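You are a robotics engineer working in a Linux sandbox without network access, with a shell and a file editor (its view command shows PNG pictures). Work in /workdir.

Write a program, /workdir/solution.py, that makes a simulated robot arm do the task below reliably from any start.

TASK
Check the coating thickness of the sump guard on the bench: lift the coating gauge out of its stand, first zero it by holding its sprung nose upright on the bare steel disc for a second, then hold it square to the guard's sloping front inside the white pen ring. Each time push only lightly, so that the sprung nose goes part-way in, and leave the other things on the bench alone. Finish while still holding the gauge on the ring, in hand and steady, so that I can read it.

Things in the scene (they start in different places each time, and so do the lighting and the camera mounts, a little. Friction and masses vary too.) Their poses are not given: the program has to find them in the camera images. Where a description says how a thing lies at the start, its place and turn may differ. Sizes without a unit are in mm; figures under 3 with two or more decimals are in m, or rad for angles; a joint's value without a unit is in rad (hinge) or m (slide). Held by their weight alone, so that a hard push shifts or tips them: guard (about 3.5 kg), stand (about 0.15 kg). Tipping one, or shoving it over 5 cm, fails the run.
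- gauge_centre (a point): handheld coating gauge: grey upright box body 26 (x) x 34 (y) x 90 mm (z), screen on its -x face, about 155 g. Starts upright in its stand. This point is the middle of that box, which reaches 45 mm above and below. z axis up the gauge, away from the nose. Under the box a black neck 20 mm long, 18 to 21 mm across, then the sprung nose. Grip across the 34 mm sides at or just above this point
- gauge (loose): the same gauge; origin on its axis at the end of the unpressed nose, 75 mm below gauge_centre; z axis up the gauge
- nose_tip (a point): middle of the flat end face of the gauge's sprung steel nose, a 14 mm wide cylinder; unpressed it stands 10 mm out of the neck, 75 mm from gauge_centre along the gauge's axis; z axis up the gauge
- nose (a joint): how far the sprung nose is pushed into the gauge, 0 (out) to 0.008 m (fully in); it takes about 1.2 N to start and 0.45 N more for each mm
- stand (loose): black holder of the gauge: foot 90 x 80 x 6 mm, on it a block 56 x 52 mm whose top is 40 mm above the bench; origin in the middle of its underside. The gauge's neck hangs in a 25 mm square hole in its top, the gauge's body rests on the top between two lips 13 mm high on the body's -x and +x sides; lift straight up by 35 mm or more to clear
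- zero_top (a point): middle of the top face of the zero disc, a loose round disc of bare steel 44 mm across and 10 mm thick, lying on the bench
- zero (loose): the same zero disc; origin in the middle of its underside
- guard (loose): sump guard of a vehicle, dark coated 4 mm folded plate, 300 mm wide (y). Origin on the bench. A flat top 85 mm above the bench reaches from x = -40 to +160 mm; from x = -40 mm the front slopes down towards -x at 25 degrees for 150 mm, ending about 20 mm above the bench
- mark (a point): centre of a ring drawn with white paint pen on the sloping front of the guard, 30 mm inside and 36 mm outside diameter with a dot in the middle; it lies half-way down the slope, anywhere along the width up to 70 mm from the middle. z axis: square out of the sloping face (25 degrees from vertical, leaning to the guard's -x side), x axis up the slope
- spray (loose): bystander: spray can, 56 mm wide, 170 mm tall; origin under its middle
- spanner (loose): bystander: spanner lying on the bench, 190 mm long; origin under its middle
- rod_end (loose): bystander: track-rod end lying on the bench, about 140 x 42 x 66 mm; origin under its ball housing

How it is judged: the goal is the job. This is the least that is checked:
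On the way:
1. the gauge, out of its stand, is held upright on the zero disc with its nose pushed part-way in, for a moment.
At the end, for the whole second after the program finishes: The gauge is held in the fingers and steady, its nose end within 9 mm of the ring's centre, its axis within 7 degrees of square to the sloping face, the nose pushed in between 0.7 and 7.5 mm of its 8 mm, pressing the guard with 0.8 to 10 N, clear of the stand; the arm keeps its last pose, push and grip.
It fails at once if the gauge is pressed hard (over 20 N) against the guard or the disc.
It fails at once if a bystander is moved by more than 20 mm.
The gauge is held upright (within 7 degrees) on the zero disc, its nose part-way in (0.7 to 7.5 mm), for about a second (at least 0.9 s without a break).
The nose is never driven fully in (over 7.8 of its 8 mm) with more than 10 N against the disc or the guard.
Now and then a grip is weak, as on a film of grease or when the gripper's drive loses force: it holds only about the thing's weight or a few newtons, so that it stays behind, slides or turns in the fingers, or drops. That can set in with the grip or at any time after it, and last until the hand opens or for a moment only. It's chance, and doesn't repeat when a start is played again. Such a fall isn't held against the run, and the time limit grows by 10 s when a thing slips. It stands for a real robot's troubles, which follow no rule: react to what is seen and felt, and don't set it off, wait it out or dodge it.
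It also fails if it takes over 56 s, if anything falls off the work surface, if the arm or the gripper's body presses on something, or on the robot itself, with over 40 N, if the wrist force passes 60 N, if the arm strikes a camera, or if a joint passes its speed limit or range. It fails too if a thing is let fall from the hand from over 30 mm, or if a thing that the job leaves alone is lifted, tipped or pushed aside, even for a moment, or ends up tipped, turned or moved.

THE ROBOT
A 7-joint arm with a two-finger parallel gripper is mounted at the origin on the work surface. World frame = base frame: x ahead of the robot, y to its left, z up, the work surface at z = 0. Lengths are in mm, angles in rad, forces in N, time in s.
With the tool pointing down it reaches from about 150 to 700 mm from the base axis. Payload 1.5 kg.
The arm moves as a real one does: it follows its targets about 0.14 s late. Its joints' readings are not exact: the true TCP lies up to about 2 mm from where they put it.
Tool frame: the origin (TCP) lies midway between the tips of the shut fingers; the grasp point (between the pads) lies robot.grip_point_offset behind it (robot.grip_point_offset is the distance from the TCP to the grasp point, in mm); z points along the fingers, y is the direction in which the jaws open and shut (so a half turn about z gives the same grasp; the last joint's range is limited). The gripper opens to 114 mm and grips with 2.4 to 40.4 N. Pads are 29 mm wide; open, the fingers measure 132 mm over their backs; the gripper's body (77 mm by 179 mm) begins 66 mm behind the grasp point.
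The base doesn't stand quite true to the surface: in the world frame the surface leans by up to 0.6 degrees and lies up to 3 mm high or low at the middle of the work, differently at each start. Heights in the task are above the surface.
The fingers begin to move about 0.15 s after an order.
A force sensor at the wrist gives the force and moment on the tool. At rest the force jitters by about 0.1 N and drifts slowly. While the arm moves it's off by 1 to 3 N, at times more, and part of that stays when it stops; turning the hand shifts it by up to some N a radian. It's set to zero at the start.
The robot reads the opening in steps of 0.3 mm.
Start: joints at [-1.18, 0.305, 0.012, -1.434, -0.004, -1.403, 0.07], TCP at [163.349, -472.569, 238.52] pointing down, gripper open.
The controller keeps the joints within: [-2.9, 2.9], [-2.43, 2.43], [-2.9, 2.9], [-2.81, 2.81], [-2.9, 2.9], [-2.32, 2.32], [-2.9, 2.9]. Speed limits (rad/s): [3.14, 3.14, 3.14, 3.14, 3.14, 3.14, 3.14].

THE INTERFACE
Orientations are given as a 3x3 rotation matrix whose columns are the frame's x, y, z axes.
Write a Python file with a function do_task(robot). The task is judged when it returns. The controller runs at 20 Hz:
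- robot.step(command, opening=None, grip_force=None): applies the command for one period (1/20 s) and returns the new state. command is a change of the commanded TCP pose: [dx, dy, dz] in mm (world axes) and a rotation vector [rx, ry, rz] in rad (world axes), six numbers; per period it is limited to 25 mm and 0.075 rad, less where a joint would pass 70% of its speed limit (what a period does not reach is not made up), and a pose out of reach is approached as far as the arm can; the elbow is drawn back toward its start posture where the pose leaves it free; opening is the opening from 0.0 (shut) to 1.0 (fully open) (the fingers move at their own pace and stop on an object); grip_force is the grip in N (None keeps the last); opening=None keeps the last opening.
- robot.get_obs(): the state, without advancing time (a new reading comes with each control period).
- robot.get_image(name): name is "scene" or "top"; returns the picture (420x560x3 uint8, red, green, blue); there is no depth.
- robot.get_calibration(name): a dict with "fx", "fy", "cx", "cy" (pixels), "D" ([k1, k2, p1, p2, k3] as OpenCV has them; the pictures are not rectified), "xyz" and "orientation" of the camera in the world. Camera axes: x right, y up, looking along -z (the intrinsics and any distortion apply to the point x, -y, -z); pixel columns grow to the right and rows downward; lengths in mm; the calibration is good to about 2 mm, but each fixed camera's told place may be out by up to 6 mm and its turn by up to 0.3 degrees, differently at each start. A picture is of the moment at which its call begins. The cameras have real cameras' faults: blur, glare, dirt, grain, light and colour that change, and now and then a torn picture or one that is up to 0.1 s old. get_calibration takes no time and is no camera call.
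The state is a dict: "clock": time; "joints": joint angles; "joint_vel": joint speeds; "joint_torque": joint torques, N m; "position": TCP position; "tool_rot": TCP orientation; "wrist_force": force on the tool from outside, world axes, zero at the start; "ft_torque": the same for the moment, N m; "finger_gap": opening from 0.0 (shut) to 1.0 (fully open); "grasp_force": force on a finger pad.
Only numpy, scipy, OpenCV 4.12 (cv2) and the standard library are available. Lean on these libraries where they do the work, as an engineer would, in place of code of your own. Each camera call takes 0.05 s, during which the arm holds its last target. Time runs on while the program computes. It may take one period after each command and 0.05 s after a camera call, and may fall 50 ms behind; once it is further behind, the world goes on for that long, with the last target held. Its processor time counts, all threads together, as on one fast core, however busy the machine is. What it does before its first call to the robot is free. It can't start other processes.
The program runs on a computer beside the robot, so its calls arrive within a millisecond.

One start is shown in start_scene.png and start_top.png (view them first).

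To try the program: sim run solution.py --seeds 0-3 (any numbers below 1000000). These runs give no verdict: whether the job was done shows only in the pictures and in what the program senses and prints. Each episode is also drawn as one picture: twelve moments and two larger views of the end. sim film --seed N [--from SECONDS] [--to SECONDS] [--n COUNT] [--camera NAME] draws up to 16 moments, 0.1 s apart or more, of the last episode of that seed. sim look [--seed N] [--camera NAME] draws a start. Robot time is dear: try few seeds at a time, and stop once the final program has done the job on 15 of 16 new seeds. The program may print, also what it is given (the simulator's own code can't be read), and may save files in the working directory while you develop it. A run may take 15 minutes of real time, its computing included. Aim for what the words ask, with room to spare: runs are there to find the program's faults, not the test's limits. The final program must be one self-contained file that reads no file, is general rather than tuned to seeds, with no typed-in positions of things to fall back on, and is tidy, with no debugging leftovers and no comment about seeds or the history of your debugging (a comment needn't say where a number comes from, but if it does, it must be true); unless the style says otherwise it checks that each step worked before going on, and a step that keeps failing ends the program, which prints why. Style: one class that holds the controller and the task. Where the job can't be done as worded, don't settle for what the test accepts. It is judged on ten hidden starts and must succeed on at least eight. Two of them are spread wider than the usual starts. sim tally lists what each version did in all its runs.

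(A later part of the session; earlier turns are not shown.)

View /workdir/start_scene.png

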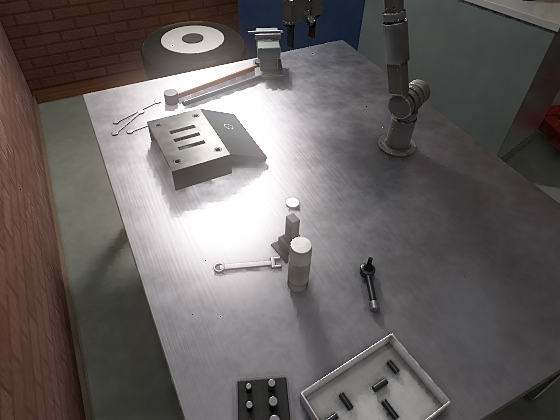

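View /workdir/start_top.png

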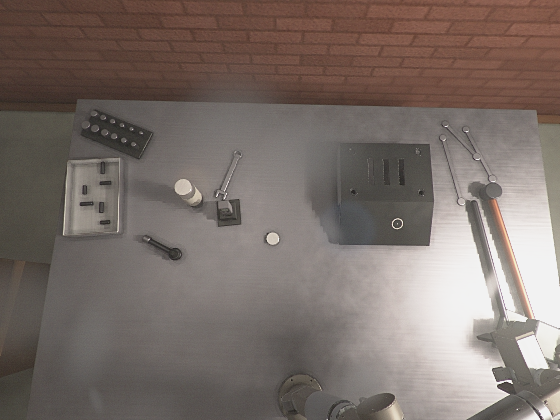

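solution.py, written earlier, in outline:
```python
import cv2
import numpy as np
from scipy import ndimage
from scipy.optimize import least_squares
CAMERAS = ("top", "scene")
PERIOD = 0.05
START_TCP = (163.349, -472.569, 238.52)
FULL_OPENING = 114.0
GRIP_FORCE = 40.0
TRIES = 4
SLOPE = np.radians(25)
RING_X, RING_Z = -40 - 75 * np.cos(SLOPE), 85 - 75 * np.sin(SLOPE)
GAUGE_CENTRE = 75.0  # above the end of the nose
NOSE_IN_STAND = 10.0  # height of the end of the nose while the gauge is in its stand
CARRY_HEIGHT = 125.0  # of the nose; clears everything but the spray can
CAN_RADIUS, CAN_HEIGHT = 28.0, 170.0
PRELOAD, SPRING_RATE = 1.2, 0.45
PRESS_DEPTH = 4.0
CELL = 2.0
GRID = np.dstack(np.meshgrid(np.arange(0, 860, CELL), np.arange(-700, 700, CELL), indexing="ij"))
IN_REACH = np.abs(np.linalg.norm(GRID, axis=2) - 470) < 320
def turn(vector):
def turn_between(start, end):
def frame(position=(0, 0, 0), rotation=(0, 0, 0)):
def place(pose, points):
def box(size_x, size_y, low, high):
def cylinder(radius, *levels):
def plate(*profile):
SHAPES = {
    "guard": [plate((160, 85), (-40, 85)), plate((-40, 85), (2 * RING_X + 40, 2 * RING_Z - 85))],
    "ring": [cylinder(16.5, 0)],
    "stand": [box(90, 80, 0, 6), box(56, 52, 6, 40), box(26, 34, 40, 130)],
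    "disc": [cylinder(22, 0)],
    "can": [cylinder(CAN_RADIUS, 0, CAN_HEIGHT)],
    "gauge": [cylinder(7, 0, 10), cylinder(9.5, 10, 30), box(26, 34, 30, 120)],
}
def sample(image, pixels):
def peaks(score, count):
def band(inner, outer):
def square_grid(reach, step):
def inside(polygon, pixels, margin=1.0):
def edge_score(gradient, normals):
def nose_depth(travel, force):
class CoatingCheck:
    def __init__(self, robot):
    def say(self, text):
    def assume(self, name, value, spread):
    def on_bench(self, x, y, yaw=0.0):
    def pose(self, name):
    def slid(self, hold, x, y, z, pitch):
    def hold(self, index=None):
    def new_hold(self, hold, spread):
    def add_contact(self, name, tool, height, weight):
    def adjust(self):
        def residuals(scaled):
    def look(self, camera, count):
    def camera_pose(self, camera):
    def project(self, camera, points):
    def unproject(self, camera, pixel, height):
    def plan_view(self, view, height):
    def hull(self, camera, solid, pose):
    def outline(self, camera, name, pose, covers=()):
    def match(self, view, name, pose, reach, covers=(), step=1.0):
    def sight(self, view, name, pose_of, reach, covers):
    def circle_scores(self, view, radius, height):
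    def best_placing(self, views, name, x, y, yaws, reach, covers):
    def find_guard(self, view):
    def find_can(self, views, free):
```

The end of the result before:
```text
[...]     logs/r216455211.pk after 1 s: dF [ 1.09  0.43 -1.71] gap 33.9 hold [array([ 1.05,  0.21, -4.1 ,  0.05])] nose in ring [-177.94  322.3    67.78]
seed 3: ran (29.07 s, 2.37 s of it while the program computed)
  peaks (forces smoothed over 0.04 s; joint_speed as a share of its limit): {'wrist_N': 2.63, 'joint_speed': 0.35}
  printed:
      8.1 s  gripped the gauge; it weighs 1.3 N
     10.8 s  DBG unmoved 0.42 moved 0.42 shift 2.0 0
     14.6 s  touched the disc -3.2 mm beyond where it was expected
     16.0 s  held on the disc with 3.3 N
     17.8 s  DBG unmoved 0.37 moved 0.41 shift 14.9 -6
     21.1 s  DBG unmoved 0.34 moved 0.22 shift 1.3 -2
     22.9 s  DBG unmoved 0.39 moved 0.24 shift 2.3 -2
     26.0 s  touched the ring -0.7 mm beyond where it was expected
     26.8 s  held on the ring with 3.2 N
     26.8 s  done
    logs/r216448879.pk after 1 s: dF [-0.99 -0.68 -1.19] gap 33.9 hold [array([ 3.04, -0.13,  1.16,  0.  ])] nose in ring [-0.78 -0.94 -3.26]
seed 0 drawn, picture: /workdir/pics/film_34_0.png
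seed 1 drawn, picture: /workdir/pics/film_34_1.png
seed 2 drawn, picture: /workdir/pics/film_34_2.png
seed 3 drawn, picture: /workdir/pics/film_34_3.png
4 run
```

```bash
cd /workdir; cat > tr.py <<'E'
import pickle,sys,numpy as np
np.set_printoptions(precision=2,suppress=True,linewidth=200)
d=pickle.load(open(sys.argv[1],'rb')); a,b=map(float,sys.argv[2:4]); n=int(sys.argv[4])
for e in [e for e in d['ev'] if e[0]=='st' and a<=e[3]['clock']<=b][::n]:
    o=e[3]; print('%.2f'%o['clock'],o['position'],o['wrist_force'],o['ft_torque'],'%.1f %.1f'%(o['finger_gap']*114,o['grasp_force']))
E
python3 tr.py logs/r216457867.pk 6 14.5 3; echo;  python3 tr.py logs/r216455211.pk 6 19 4; sim film --seed 2 --from 7 --to 22 --n 16 --camera scene
```

View /workdir/pics/film_34_2.png

```text
6.01 [507.8  223.12 100.5 ] [-1.35  0.19 -0.05] [0.01 0.04 0.01] 72.2 0.0
6.16 [507.35 222.9   82.13] [-1.92 -0.21 -0.39] [0.01 0.02 0.01] 72.2 0.0
6.31 [506.9  222.74  75.18] [-1.79 -0.36 -0.4 ] [0.01 0.04 0.02] 72.2 0.0
6.46 [506.45 222.56  74.1 ] [-1.52 -0.32 -0.09] [0.01 0.03 0.  ] 72.2 0.0
6.61 [505.4  222.08  73.26] [-1.6  -0.31 -0.11] [0.01 0.04 0.02] 72.2 0.0
6.76 [504.95 221.94  72.88] [-1.7  -0.15 -0.09] [0.01 0.04 0.01] 59.8 0.0
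6.91 [505.45 223.3   73.41] [-1.85 -0.07  0.2 ] [0.01 0.03 0.01] 43.2 0.0
7.06 [505.32 224.61  73.58] [-2.13 -0.03 -0.4 ] [0.1  0.1  0.01] 33.9 39.9
7.21 [505.85 223.61  73.59] [-1.77  0.31 -0.67] [0.12 0.07 0.01] 33.9 39.9
7.36 [506.12 222.91  73.61] [-1.49 -0.2  -1.12] [0.07 0.05 0.02] 33.9 39.9
7.51 [506.24 222.55  73.62] [-1.4  -0.16 -1.53] [0.06 0.04 0.01] 33.9 39.9
7.66 [506.3  222.38  73.62] [-1.19 -0.16 -1.87] [0.04 0.03 0.01] 33.9 39.9
7.81 [506.49 222.42  74.52] [-0.96 -0.08 -2.26] [0.02 0.02 0.02] 33.9 39.9
7.96 [505.98 222.34  76.77] [-1.56 -0.39 -2.21] [-0.01  0.03  0.01] 33.9 39.9
8.11 [506.17 222.42  80.6 ] [-1.28 -0.22 -1.66] [0.01 0.02 0.  ] 33.9 39.9
8.26 [506.27 222.53  82.54] [-1.46 -0.57 -1.81] [0.   0.05 0.  ] 33.9 39.9
8.41 [506.36 222.57  83.37] [-1.84 -0.56 -1.68] [0.01 0.06 0.02] 33.9 39.9
8.56 [506.43 222.6   83.8 ] [-1.6  -0.41 -1.72] [0.   0.04 0.  ] 33.9 39.9
8.71 [506.68 222.57  84.5 ] [-1.79 -0.79  0.32] [-0.01  0.05  0.01] 36.1 0.0
8.86 [507.06 222.77  84.94] [-1.42 -0.25 -0.52] [0.01 0.02 0.02] 51.5 0.0
9.01 [506.87 222.73  85.17] [-1.62 -0.47 -0.05] [0.   0.04 0.01] 68.1 0.0
9.16 [506.81 222.74  85.44] [-1.64 -0.47 -0.15] [-0.    0.05  0.01] 71.8 0.0
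9.31 [506.27 222.55  86.9 ] [-1.61 -0.82 -0.75] [-0.    0.03  0.01] 71.8 0.0
9.46 [506.14 222.4  102.7 ] [-1.45 -0.93  0.25] [-0.01  0.02  0.  ] 71.8 0.0
9.61 [506.88 222.72 121.06] [-0.72 -0.84  0.62] [0.01 0.02 0.01] 72.2 0.0
9.76 [506.05 222.45 139.17] [-1.21 -0.47 -0.34] [-0.    0.04  0.02] 72.2 0.0
9.91 [507.11 222.76 159.23] [-1.62 -0.13  0.68] [-0.    0.02  0.  ] 72.2 0.0
10.06 [506.35 222.58 162.91] [-1.64 -0.15 -0.16] [-0.01  0.04  0.01] 72.2 0.0
10.21 [506.19 222.46 163.27] [-1.58 -0.23 -0.28] [0.   0.03 0.02] 72.2 0.0
10.36 [508.6  223.49 161.13] [-1.59 -1.03  1.  ] [0.   0.04 0.01] 72.2 0.0
10.51 [507.82 223.31 142.62] [-1.63 -0.92  0.37] [-0.    0.07  0.01] 72.2 0.0
10.66 [507.9  223.39 118.52] [-0.79 -1.27  0.31] [-0.02  0.04  0.01] 72.2 0.0
10.81 [507.86 223.43  95.62] [-1.93 -1.15 -0.16] [0.   0.04 0.01] 72.2 0.0
10.96 [507.18 223.09  80.03] [-0.93 -0.35 -0.99] [-0.    0.03  0.01] 72.2 0.0
11.11 [506.99 222.86  75.44] [-1.78 -0.75 -0.48] [0.   0.05 0.01] 72.2 0.0
11.26 [506.85 222.76  74.57] [-1.96 -0.73 -0.29] [-0.02  0.05  0.  ] 72.2 0.0
11.41 [506.65 222.69  74.19] [-1.83 -0.64 -0.44] [-0.    0.05  0.01] 69.7 0.0
11.56 [506.45 222.58  73.91] [-1.86 -0.44 -0.25] [-0.    0.04  0.01] 54.3 0.0
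11.71 [506.28 222.49  73.73] [-1.7  -0.39 -0.17] [-0.01  0.04  0.02] 37.3 0.0
11.86 [506.25 222.62  73.7 ] [-1.46 -0.2   0.3 ] [ 0.08 -0.01  0.01] 33.9 39.9
12.01 [506.22 222.61  73.68] [-1.22 -0.26  0.45] [ 0.11 -0.02  0.01] 33.9 39.9
12.16 [506.22 222.61  73.67] [-1.13  0.07  1.09] [ 0.15 -0.08  0.02] 33.9 39.9
12.31 [506.21 222.61  73.67] [-1.14  0.1   1.52] [ 0.17 -0.09  0.01] 33.9 39.9
12.46 [506.19 222.58  73.69] [-1.06  0.28  0.42] [ 0.16 -0.11  0.02] 33.9 39.9
12.61 [504.51 221.89  74.12] [-1.59  0.3  -2.06] [0.07 0.03 0.01] 33.9 39.9
12.76 [504.65 221.74  76.85] [-1.62 -0.   -1.88] [0.04 0.04 0.01] 33.9 39.9
12.91 [505.74 221.89  80.88] [-1.53 -0.66 -1.9 ] [0.01 0.04 0.02] 33.9 39.9
13.06 [506.07 222.25  82.63] [-1.26 -0.52 -1.81] [-0.01  0.03  0.02] 33.9 39.9
13.21 [506.28 222.44  83.42] [-1.39 -0.55 -1.83] [0.01 0.03 0.02] 33.9 39.9
13.36 [506.28 222.5   83.99] [-1.52 -0.59 -2.25] [0.   0.05 0.01] 33.9 39.9
13.51 [505.9  222.38  91.7 ] [-1.76  0.15 -2.73] [0.02 0.04 0.01] 33.9 39.9
13.66 [506.48 222.39 112.8 ] [-1.73 -0.42 -2.3 ] [0.02 0.03 0.  ] 33.9 39.9
13.81 [506.86 222.14 140.67] [-2.28 -1.06 -1.53] [-0.02  0.04  0.02] 33.9 39.9
13.96 [506.89 222.58 167.37] [-2.83 -0.48 -0.6 ] [0.01 0.06 0.02] 33.9 39.9
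14.11 [506.85 222.82 184.62] [-1.64 -0.33 -0.79] [0.01 0.05 0.01] 33.9 39.9
14.26 [512.29 223.22 191.57] [-3.22 -0.73 -2.26] [0.01 0.21 0.01] 33.9 39.9
14.41 [544.91 224.73 193.45] [-1.11 -0.91 -2.09] [0.01 0.1  0.01] 33.9 39.9

6.01 [408.54  86.74  72.51] [-0.13  0.25  0.1 ] [ 0.01 -0.02 -0.01] 69.7 0.0
6.21 [408.89  86.73  72.66] [0.05 0.15 0.01] [-0.   -0.01 -0.01] 48.7 0.0
6.41 [409.62  87.06  72.95] [ 0.26 -0.07 -1.03] [ 0.07 -0.02 -0.  ] 33.9 39.9
6.61 [409.63  87.06  72.96] [-0.   -0.03 -1.3 ] [0.04 0.01 0.  ] 33.9 39.9
6.81 [409.65  87.06  72.96] [ 0.13 -0.05 -1.64] [0.03 0.02 0.  ] 33.9 39.9
7.01 [409.78  86.94  73.  ] [ 0.14 -0.   -2.13] [ 0. -0. -0.] 33.9 39.9
7.21 [409.59  86.94  74.7 ] [-0.33  0.26 -1.9 ] [ 0.01 -0.   -0.01] 33.9 39.9
7.41 [409.68  86.98  80.08] [ 0.03  0.05 -1.93] [ 0.01 -0.02 -0.01] 33.9 39.9
7.61 [409.8   87.01  82.52] [-0.03  0.02 -1.91] [ 0.01  0.   -0.01] 33.9 39.9
7.81 [409.92  87.04  83.19] [-0.3   0.04 -2.46] [ 0.02 -0.02  0.  ] 33.9 39.9
8.01 [410.1   87.09  83.78] [-0.01 -0.06 -2.13] [ 0.02 -0.01 -0.  ] 33.9 39.9
8.21 [410.8   87.21  84.68] [-0.19  0.11 -0.14] [ 0.01  0.   -0.01] 51.5 0.0
8.41 [410.6   87.18  84.77] [0.13 0.07 0.03] [ 0.01 -0.01 -0.  ] 70.6 0.0
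8.61 [409.92  87.05  84.4 ] [ 0.09 -0.21 -0.67] [-0.   -0.01 -0.01] 71.8 0.0
8.81 [409.44  86.81 101.98] [ 0.19 -0.47  0.15] [ 0.01 -0.01  0.  ] 71.8 0.0
9.01 [409.53  86.97 124.71] [-0.9   0.15 -0.55] [ 0.01 -0.   -0.  ] 72.2 0.0
9.21 [410.27  87.04 153.2 ] [ 0.54  0.05 -0.33] [ 0.01 -0.01  0.01] 72.2 0.0
9.41 [409.77  87.01 161.85] [-0.21  0.25  0.13] [-0.   -0.01 -0.01] 72.2 0.0
9.61 [409.67  86.98 162.43] [-0.39 -0.2   0.18] [-0.01 -0.   -0.  ] 72.2 0.0
9.81 [412.56  87.87 148.26] [-0.04 -0.39 -0.34] [ 0.01 -0.   -0.01] 72.2 0.0
10.01 [411.86  87.68 117.39] [-0.68  0.61  0.88] [ 0. -0. -0.] 72.2 0.0
10.21 [411.84  87.71  88.46] [-0.14 -0.14 -0.33] [ 0.01  0.   -0.  ] 72.2 0.0
10.41 [411.11  87.43  75.68] [-0.17 -0.07 -0.07] [ 0.01 -0.01 -0.  ] 72.2 0.0
10.61 [410.57  87.21  73.91] [-0.06 -0.22 -0.19] [-0.   -0.01 -0.01] 72.2 0.0
10.81 [410.16  87.1   73.43] [ 0.18  0.1  -0.01] [ 0.   -0.01 -0.  ] 65.1 0.0
11.01 [409.84  87.    73.15] [ 0.18 -0.32  0.01] [ 0.01 -0.    0.01] 43.2 0.0
11.21 [409.81  87.13  73.06] [0.51 0.09 0.38] [ 0.09 -0.1   0.01] 33.9 39.9
11.41 [409.79  87.13  73.04] [0.6  0.4  1.94] [ 0.15 -0.15 -0.  ] 33.9 40.0
11.61 [409.79  87.14  73.05] [0.8  0.62 1.78] [ 0.19 -0.23 -0.01] 33.9 40.0
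11.81 [409.56  87.    73.07] [1.04 0.18 0.83] [ 0.13 -0.19 -0.01] 33.9 40.0
12.01 [407.51  86.4   74.33] [ 0.21  0.02 -2.23] [ 0.04 -0.03  0.01] 33.9 39.9
12.21 [409.06  86.58  80.66] [ 0.41 -0.3  -2.12] [ 0.   -0.02  0.  ] 33.9 39.9
12.41 [409.54  86.86  82.57] [ 0.05  0.07 -2.08] [ 0.02 -0.01  0.  ] 33.9 39.9
12.61 [409.79  86.98  83.08] [ 0.04 -0.26 -2.36] [ 0.02 -0.01  0.01] 33.9 39.9
12.81 [409.36  86.96  87.15] [-0.27  0.18 -2.31] [ 0.01 -0.   -0.  ] 33.9 39.9
13.01 [409.72  87.42 112.18] [ 0.01  0.25 -2.92] [ 0.03 -0.02 -0.01] 33.9 39.9
13.21 [410.15  87.46 149.35] [ 0.25 -0.29 -2.43] [ 0.01 -0.01 -0.  ] 33.9 39.9
13.41 [410.32  87.18 179.75] [-0.18 -0.14 -1.78] [ 0.01 -0.01  0.01] 33.9 39.9
13.61 [410.91  87.38 188.95] [-0.2  -0.46 -2.19] [ 0.01  0.   -0.01] 33.9 39.9
13.81 [421.56  98.86 190.37] [-0.48 -1.15 -1.77] [-0.08  0.04 -0.  ] 33.9 39.9
14.01 [440.81 123.88 190.45] [-0.95 -1.05 -2.  ] [ 0.01  0.   -0.01] 33.9 39.9
14.21 [465.2  152.75 190.61] [-0.77  0.22 -2.3 ] [ 0.   -0.   -0.01] 33.9 39.9
14.41 [491.16 184.17 190.67] [ 0.05 -0.09 -2.45] [0.04 0.02 0.  ] 33.9 39.9
14.61 [512.76 209.85 190.66] [ 0.02  0.79 -2.25] [ 0.04 -0.02 -0.01] 33.9 39.9
14.81 [526.24 226.28 190.53] [-0.06  0.57 -2.04] [ 0.06 -0.04 -0.01] 33.9 39.9
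15.01 [529.26 230.53 189.81] [-0.5   0.55 -1.94] [ 0.04 -0.   -0.  ] 33.9 39.9
15.77 [529.77 229.61 189.  ] [-0.43  0.76 -1.66] [0.   0.01 0.01] 33.9 39.9
15.97 [532.04 230.97 180.87] [ 0.99  0.11 -1.38] [ 0.05 -0.07 -0.01] 33.9 39.9
16.17 [528.81 230.14 157.06] [-0.91  0.18 -2.24] [-0.03  0.07 -0.01] 33.9 39.9
16.37 [528.05 230.78 128.89] [-0.05  0.08 -1.57] [-0.02  0.07 -0.  ] 33.9 39.9
16.57 [527.07 231.25 103.23] [-0.46 -0.18 -2.07] [-0.06  0.1  -0.  ] 33.9 39.9
16.77 [526.75 231.67  87.12] [-0.93 -0.25 -2.15] [-0.08  0.15 -0.01] 33.9 39.9
16.97 [527.09 231.97  82.02] [-0.09  0.01 -2.04] [-0.07  0.15 -0.01] 33.9 39.9
17.17 [527.14 231.98  81.2 ] [-0.64  0.19 -2.06] [-0.08  0.15 -0.01] 33.9 39.9
17.37 [527.12 232.    76.57] [-0.25  0.94 -1.9 ] [-0.07  0.14 -0.  ] 33.9 39.9
17.57 [527.61 232.34  69.62] [-0.57  0.37  1.24] [-0.01  0.15  0.01] 33.9 39.9
17.77 [527.86 232.51  67.16] [-0.69  0.38  2.38] [0.04 0.1  0.01] 33.9 39.9
17.97 [527.88 232.53  66.57] [-0.26  0.58  2.99] [ 0.1  -0.02  0.  ] 33.9 39.9
18.17 [527.97 232.58  66.04] [-1.18  0.37  7.74] [0.13 0.12 0.03] 33.9 39.9
18.37 [528.02 232.6   65.9 ] [-2.31  0.25 10.88] [0.12 0.3  0.03] 33.9 40.0
18.57 [527.47 232.27  66.98] [1.2  1.69 1.51] [ 0.16 -0.26 -0.01] 33.9 39.9
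18.77 [522.17 229.44  84.44] [ 0.13  0.76 -2.87] [-0.08  0.15 -0.01] 33.9 39.9
18.97 [523.96 230.17 114.45] [-0.25  0.9  -2.71] [-0.06  0.14  0.01] 33.9 39.9
picture: /workdir/pics/part_0_2.png
```

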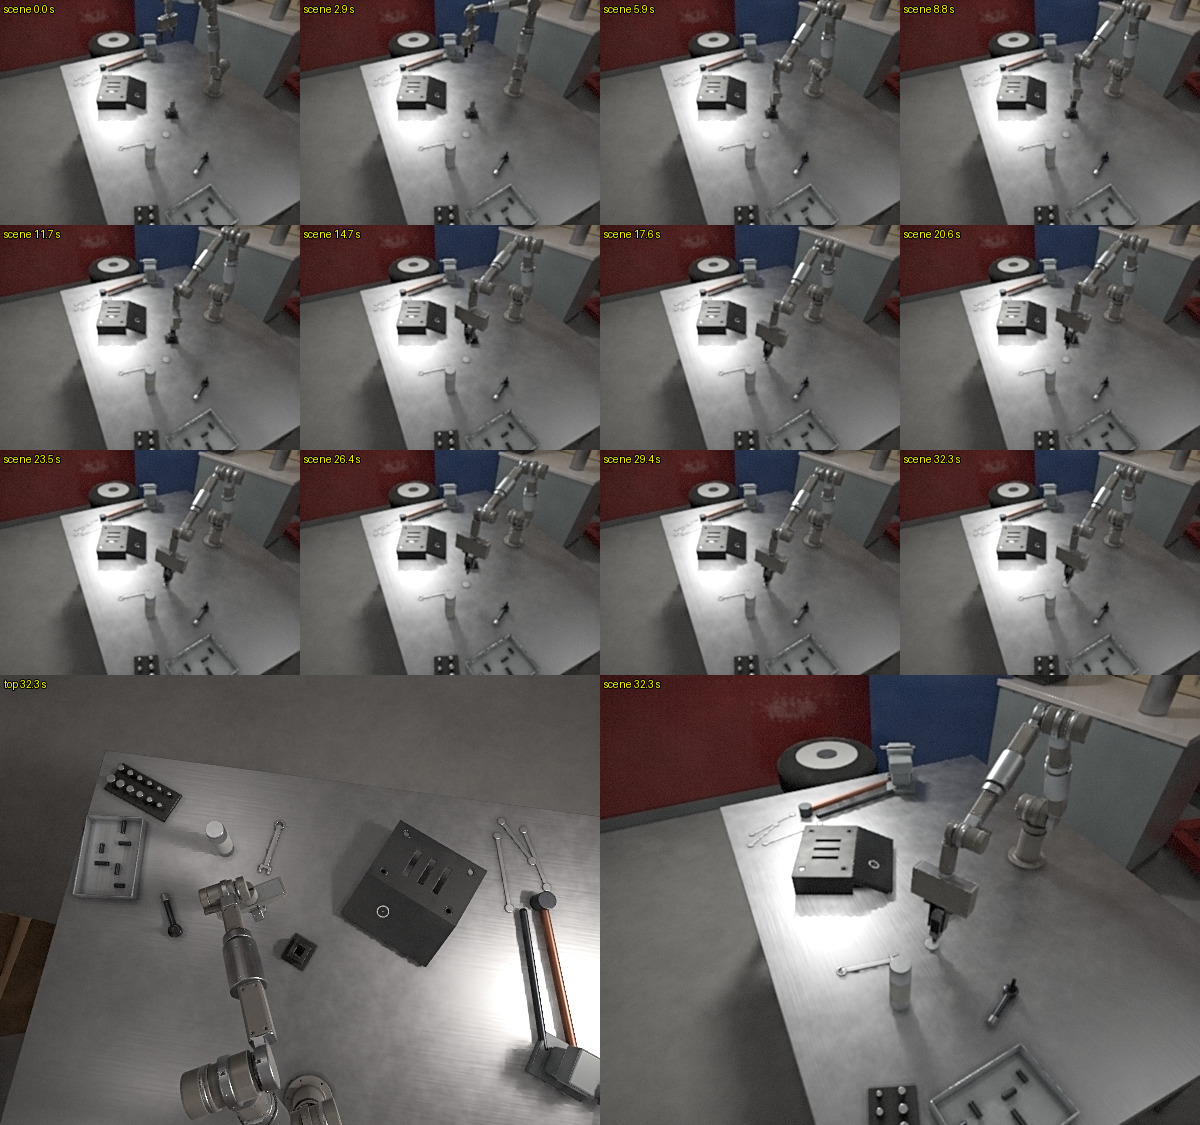

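```bash
cd /workdir; cat > lg.py <<'E'
import pickle,glob,numpy as np,cv2
from solution import *
np.set_printoptions(precision=2,suppress=True,linewidth=200)
class Fake:
    grip_point_offset=11.5
    def __init__(s,d): s.d=d; s.o=d['obs']; s.q=[]
    def get_calibration(s,n): return s.d['cal'][n]
    def get_obs(s): return s.o
    def get_image(s,n): return s.q.pop(0)
def groups(d):
    G=[];last=None
    for e in d['ev']:
        if e[0]=='im':
            if last!=e[1]: G.append([e[1],[],e[3]])
            G[-1][1].append(e[2]); last=e[1]
        else: last=None
    return G
def load(f):
    d=pickle.load(open(f,'rb')); r=Fake(d); c=CoatingCheck(r); c.estimate=d['est']; c.holds=d['holds']; c.width=34
    return d,r,c
if __name__=='__main__':
  rows=[]
  for f in sorted(glob.glob('logs/r*')):
    d,r,c=load(f); G=groups(d); row=[];row2=[]; bg={g[0]:np.median(g[1],0) for g in G[:2]}
    for n,ims,o in G[2:8]:
        r.o=o; T=c.tool()@c.holds[0]; u=np.round(c.project(n,place(T,(0,0,55)))); h=25
        a,b=(cv2.getRectSubPix(np.float32(x),(2*h+1,2*h+1),tuple(u)) for x in(np.median(ims,0),bg[n]))
        row.append(cv2.resize((255*(a/a.max())**.7).astype('uint8'),(306,306),interpolation=cv2.INTER_CUBIC))
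        row2.append(cv2.resize(np.clip(128+100*np.log((a+20)/(b+20)),0,255).astype('uint8'),(306,306),interpolation=cv2.INTER_CUBIC))
    rows+=[np.hstack(row)]+([np.hstack(row2)] if len(rows)<4 else [])
  cv2.imwrite('a.png',np.vstack(rows)[...,::-1])
E
python3 lg.py
```

View /workdir/a.png

```text
Traceback (most recent call last):
  File "/workdir/lg.py", line 31, in <module>
    cv2.imwrite('a.png',np.vstack(rows)[...,::-1])
                        ~~~~~~~~~^^^^^^
ValueError: all the input array dimensions except for the concatenation axis must match exactly, but along dimension 1, the array at index 0 has size 1836 and the array at index 2 has size 1530
```

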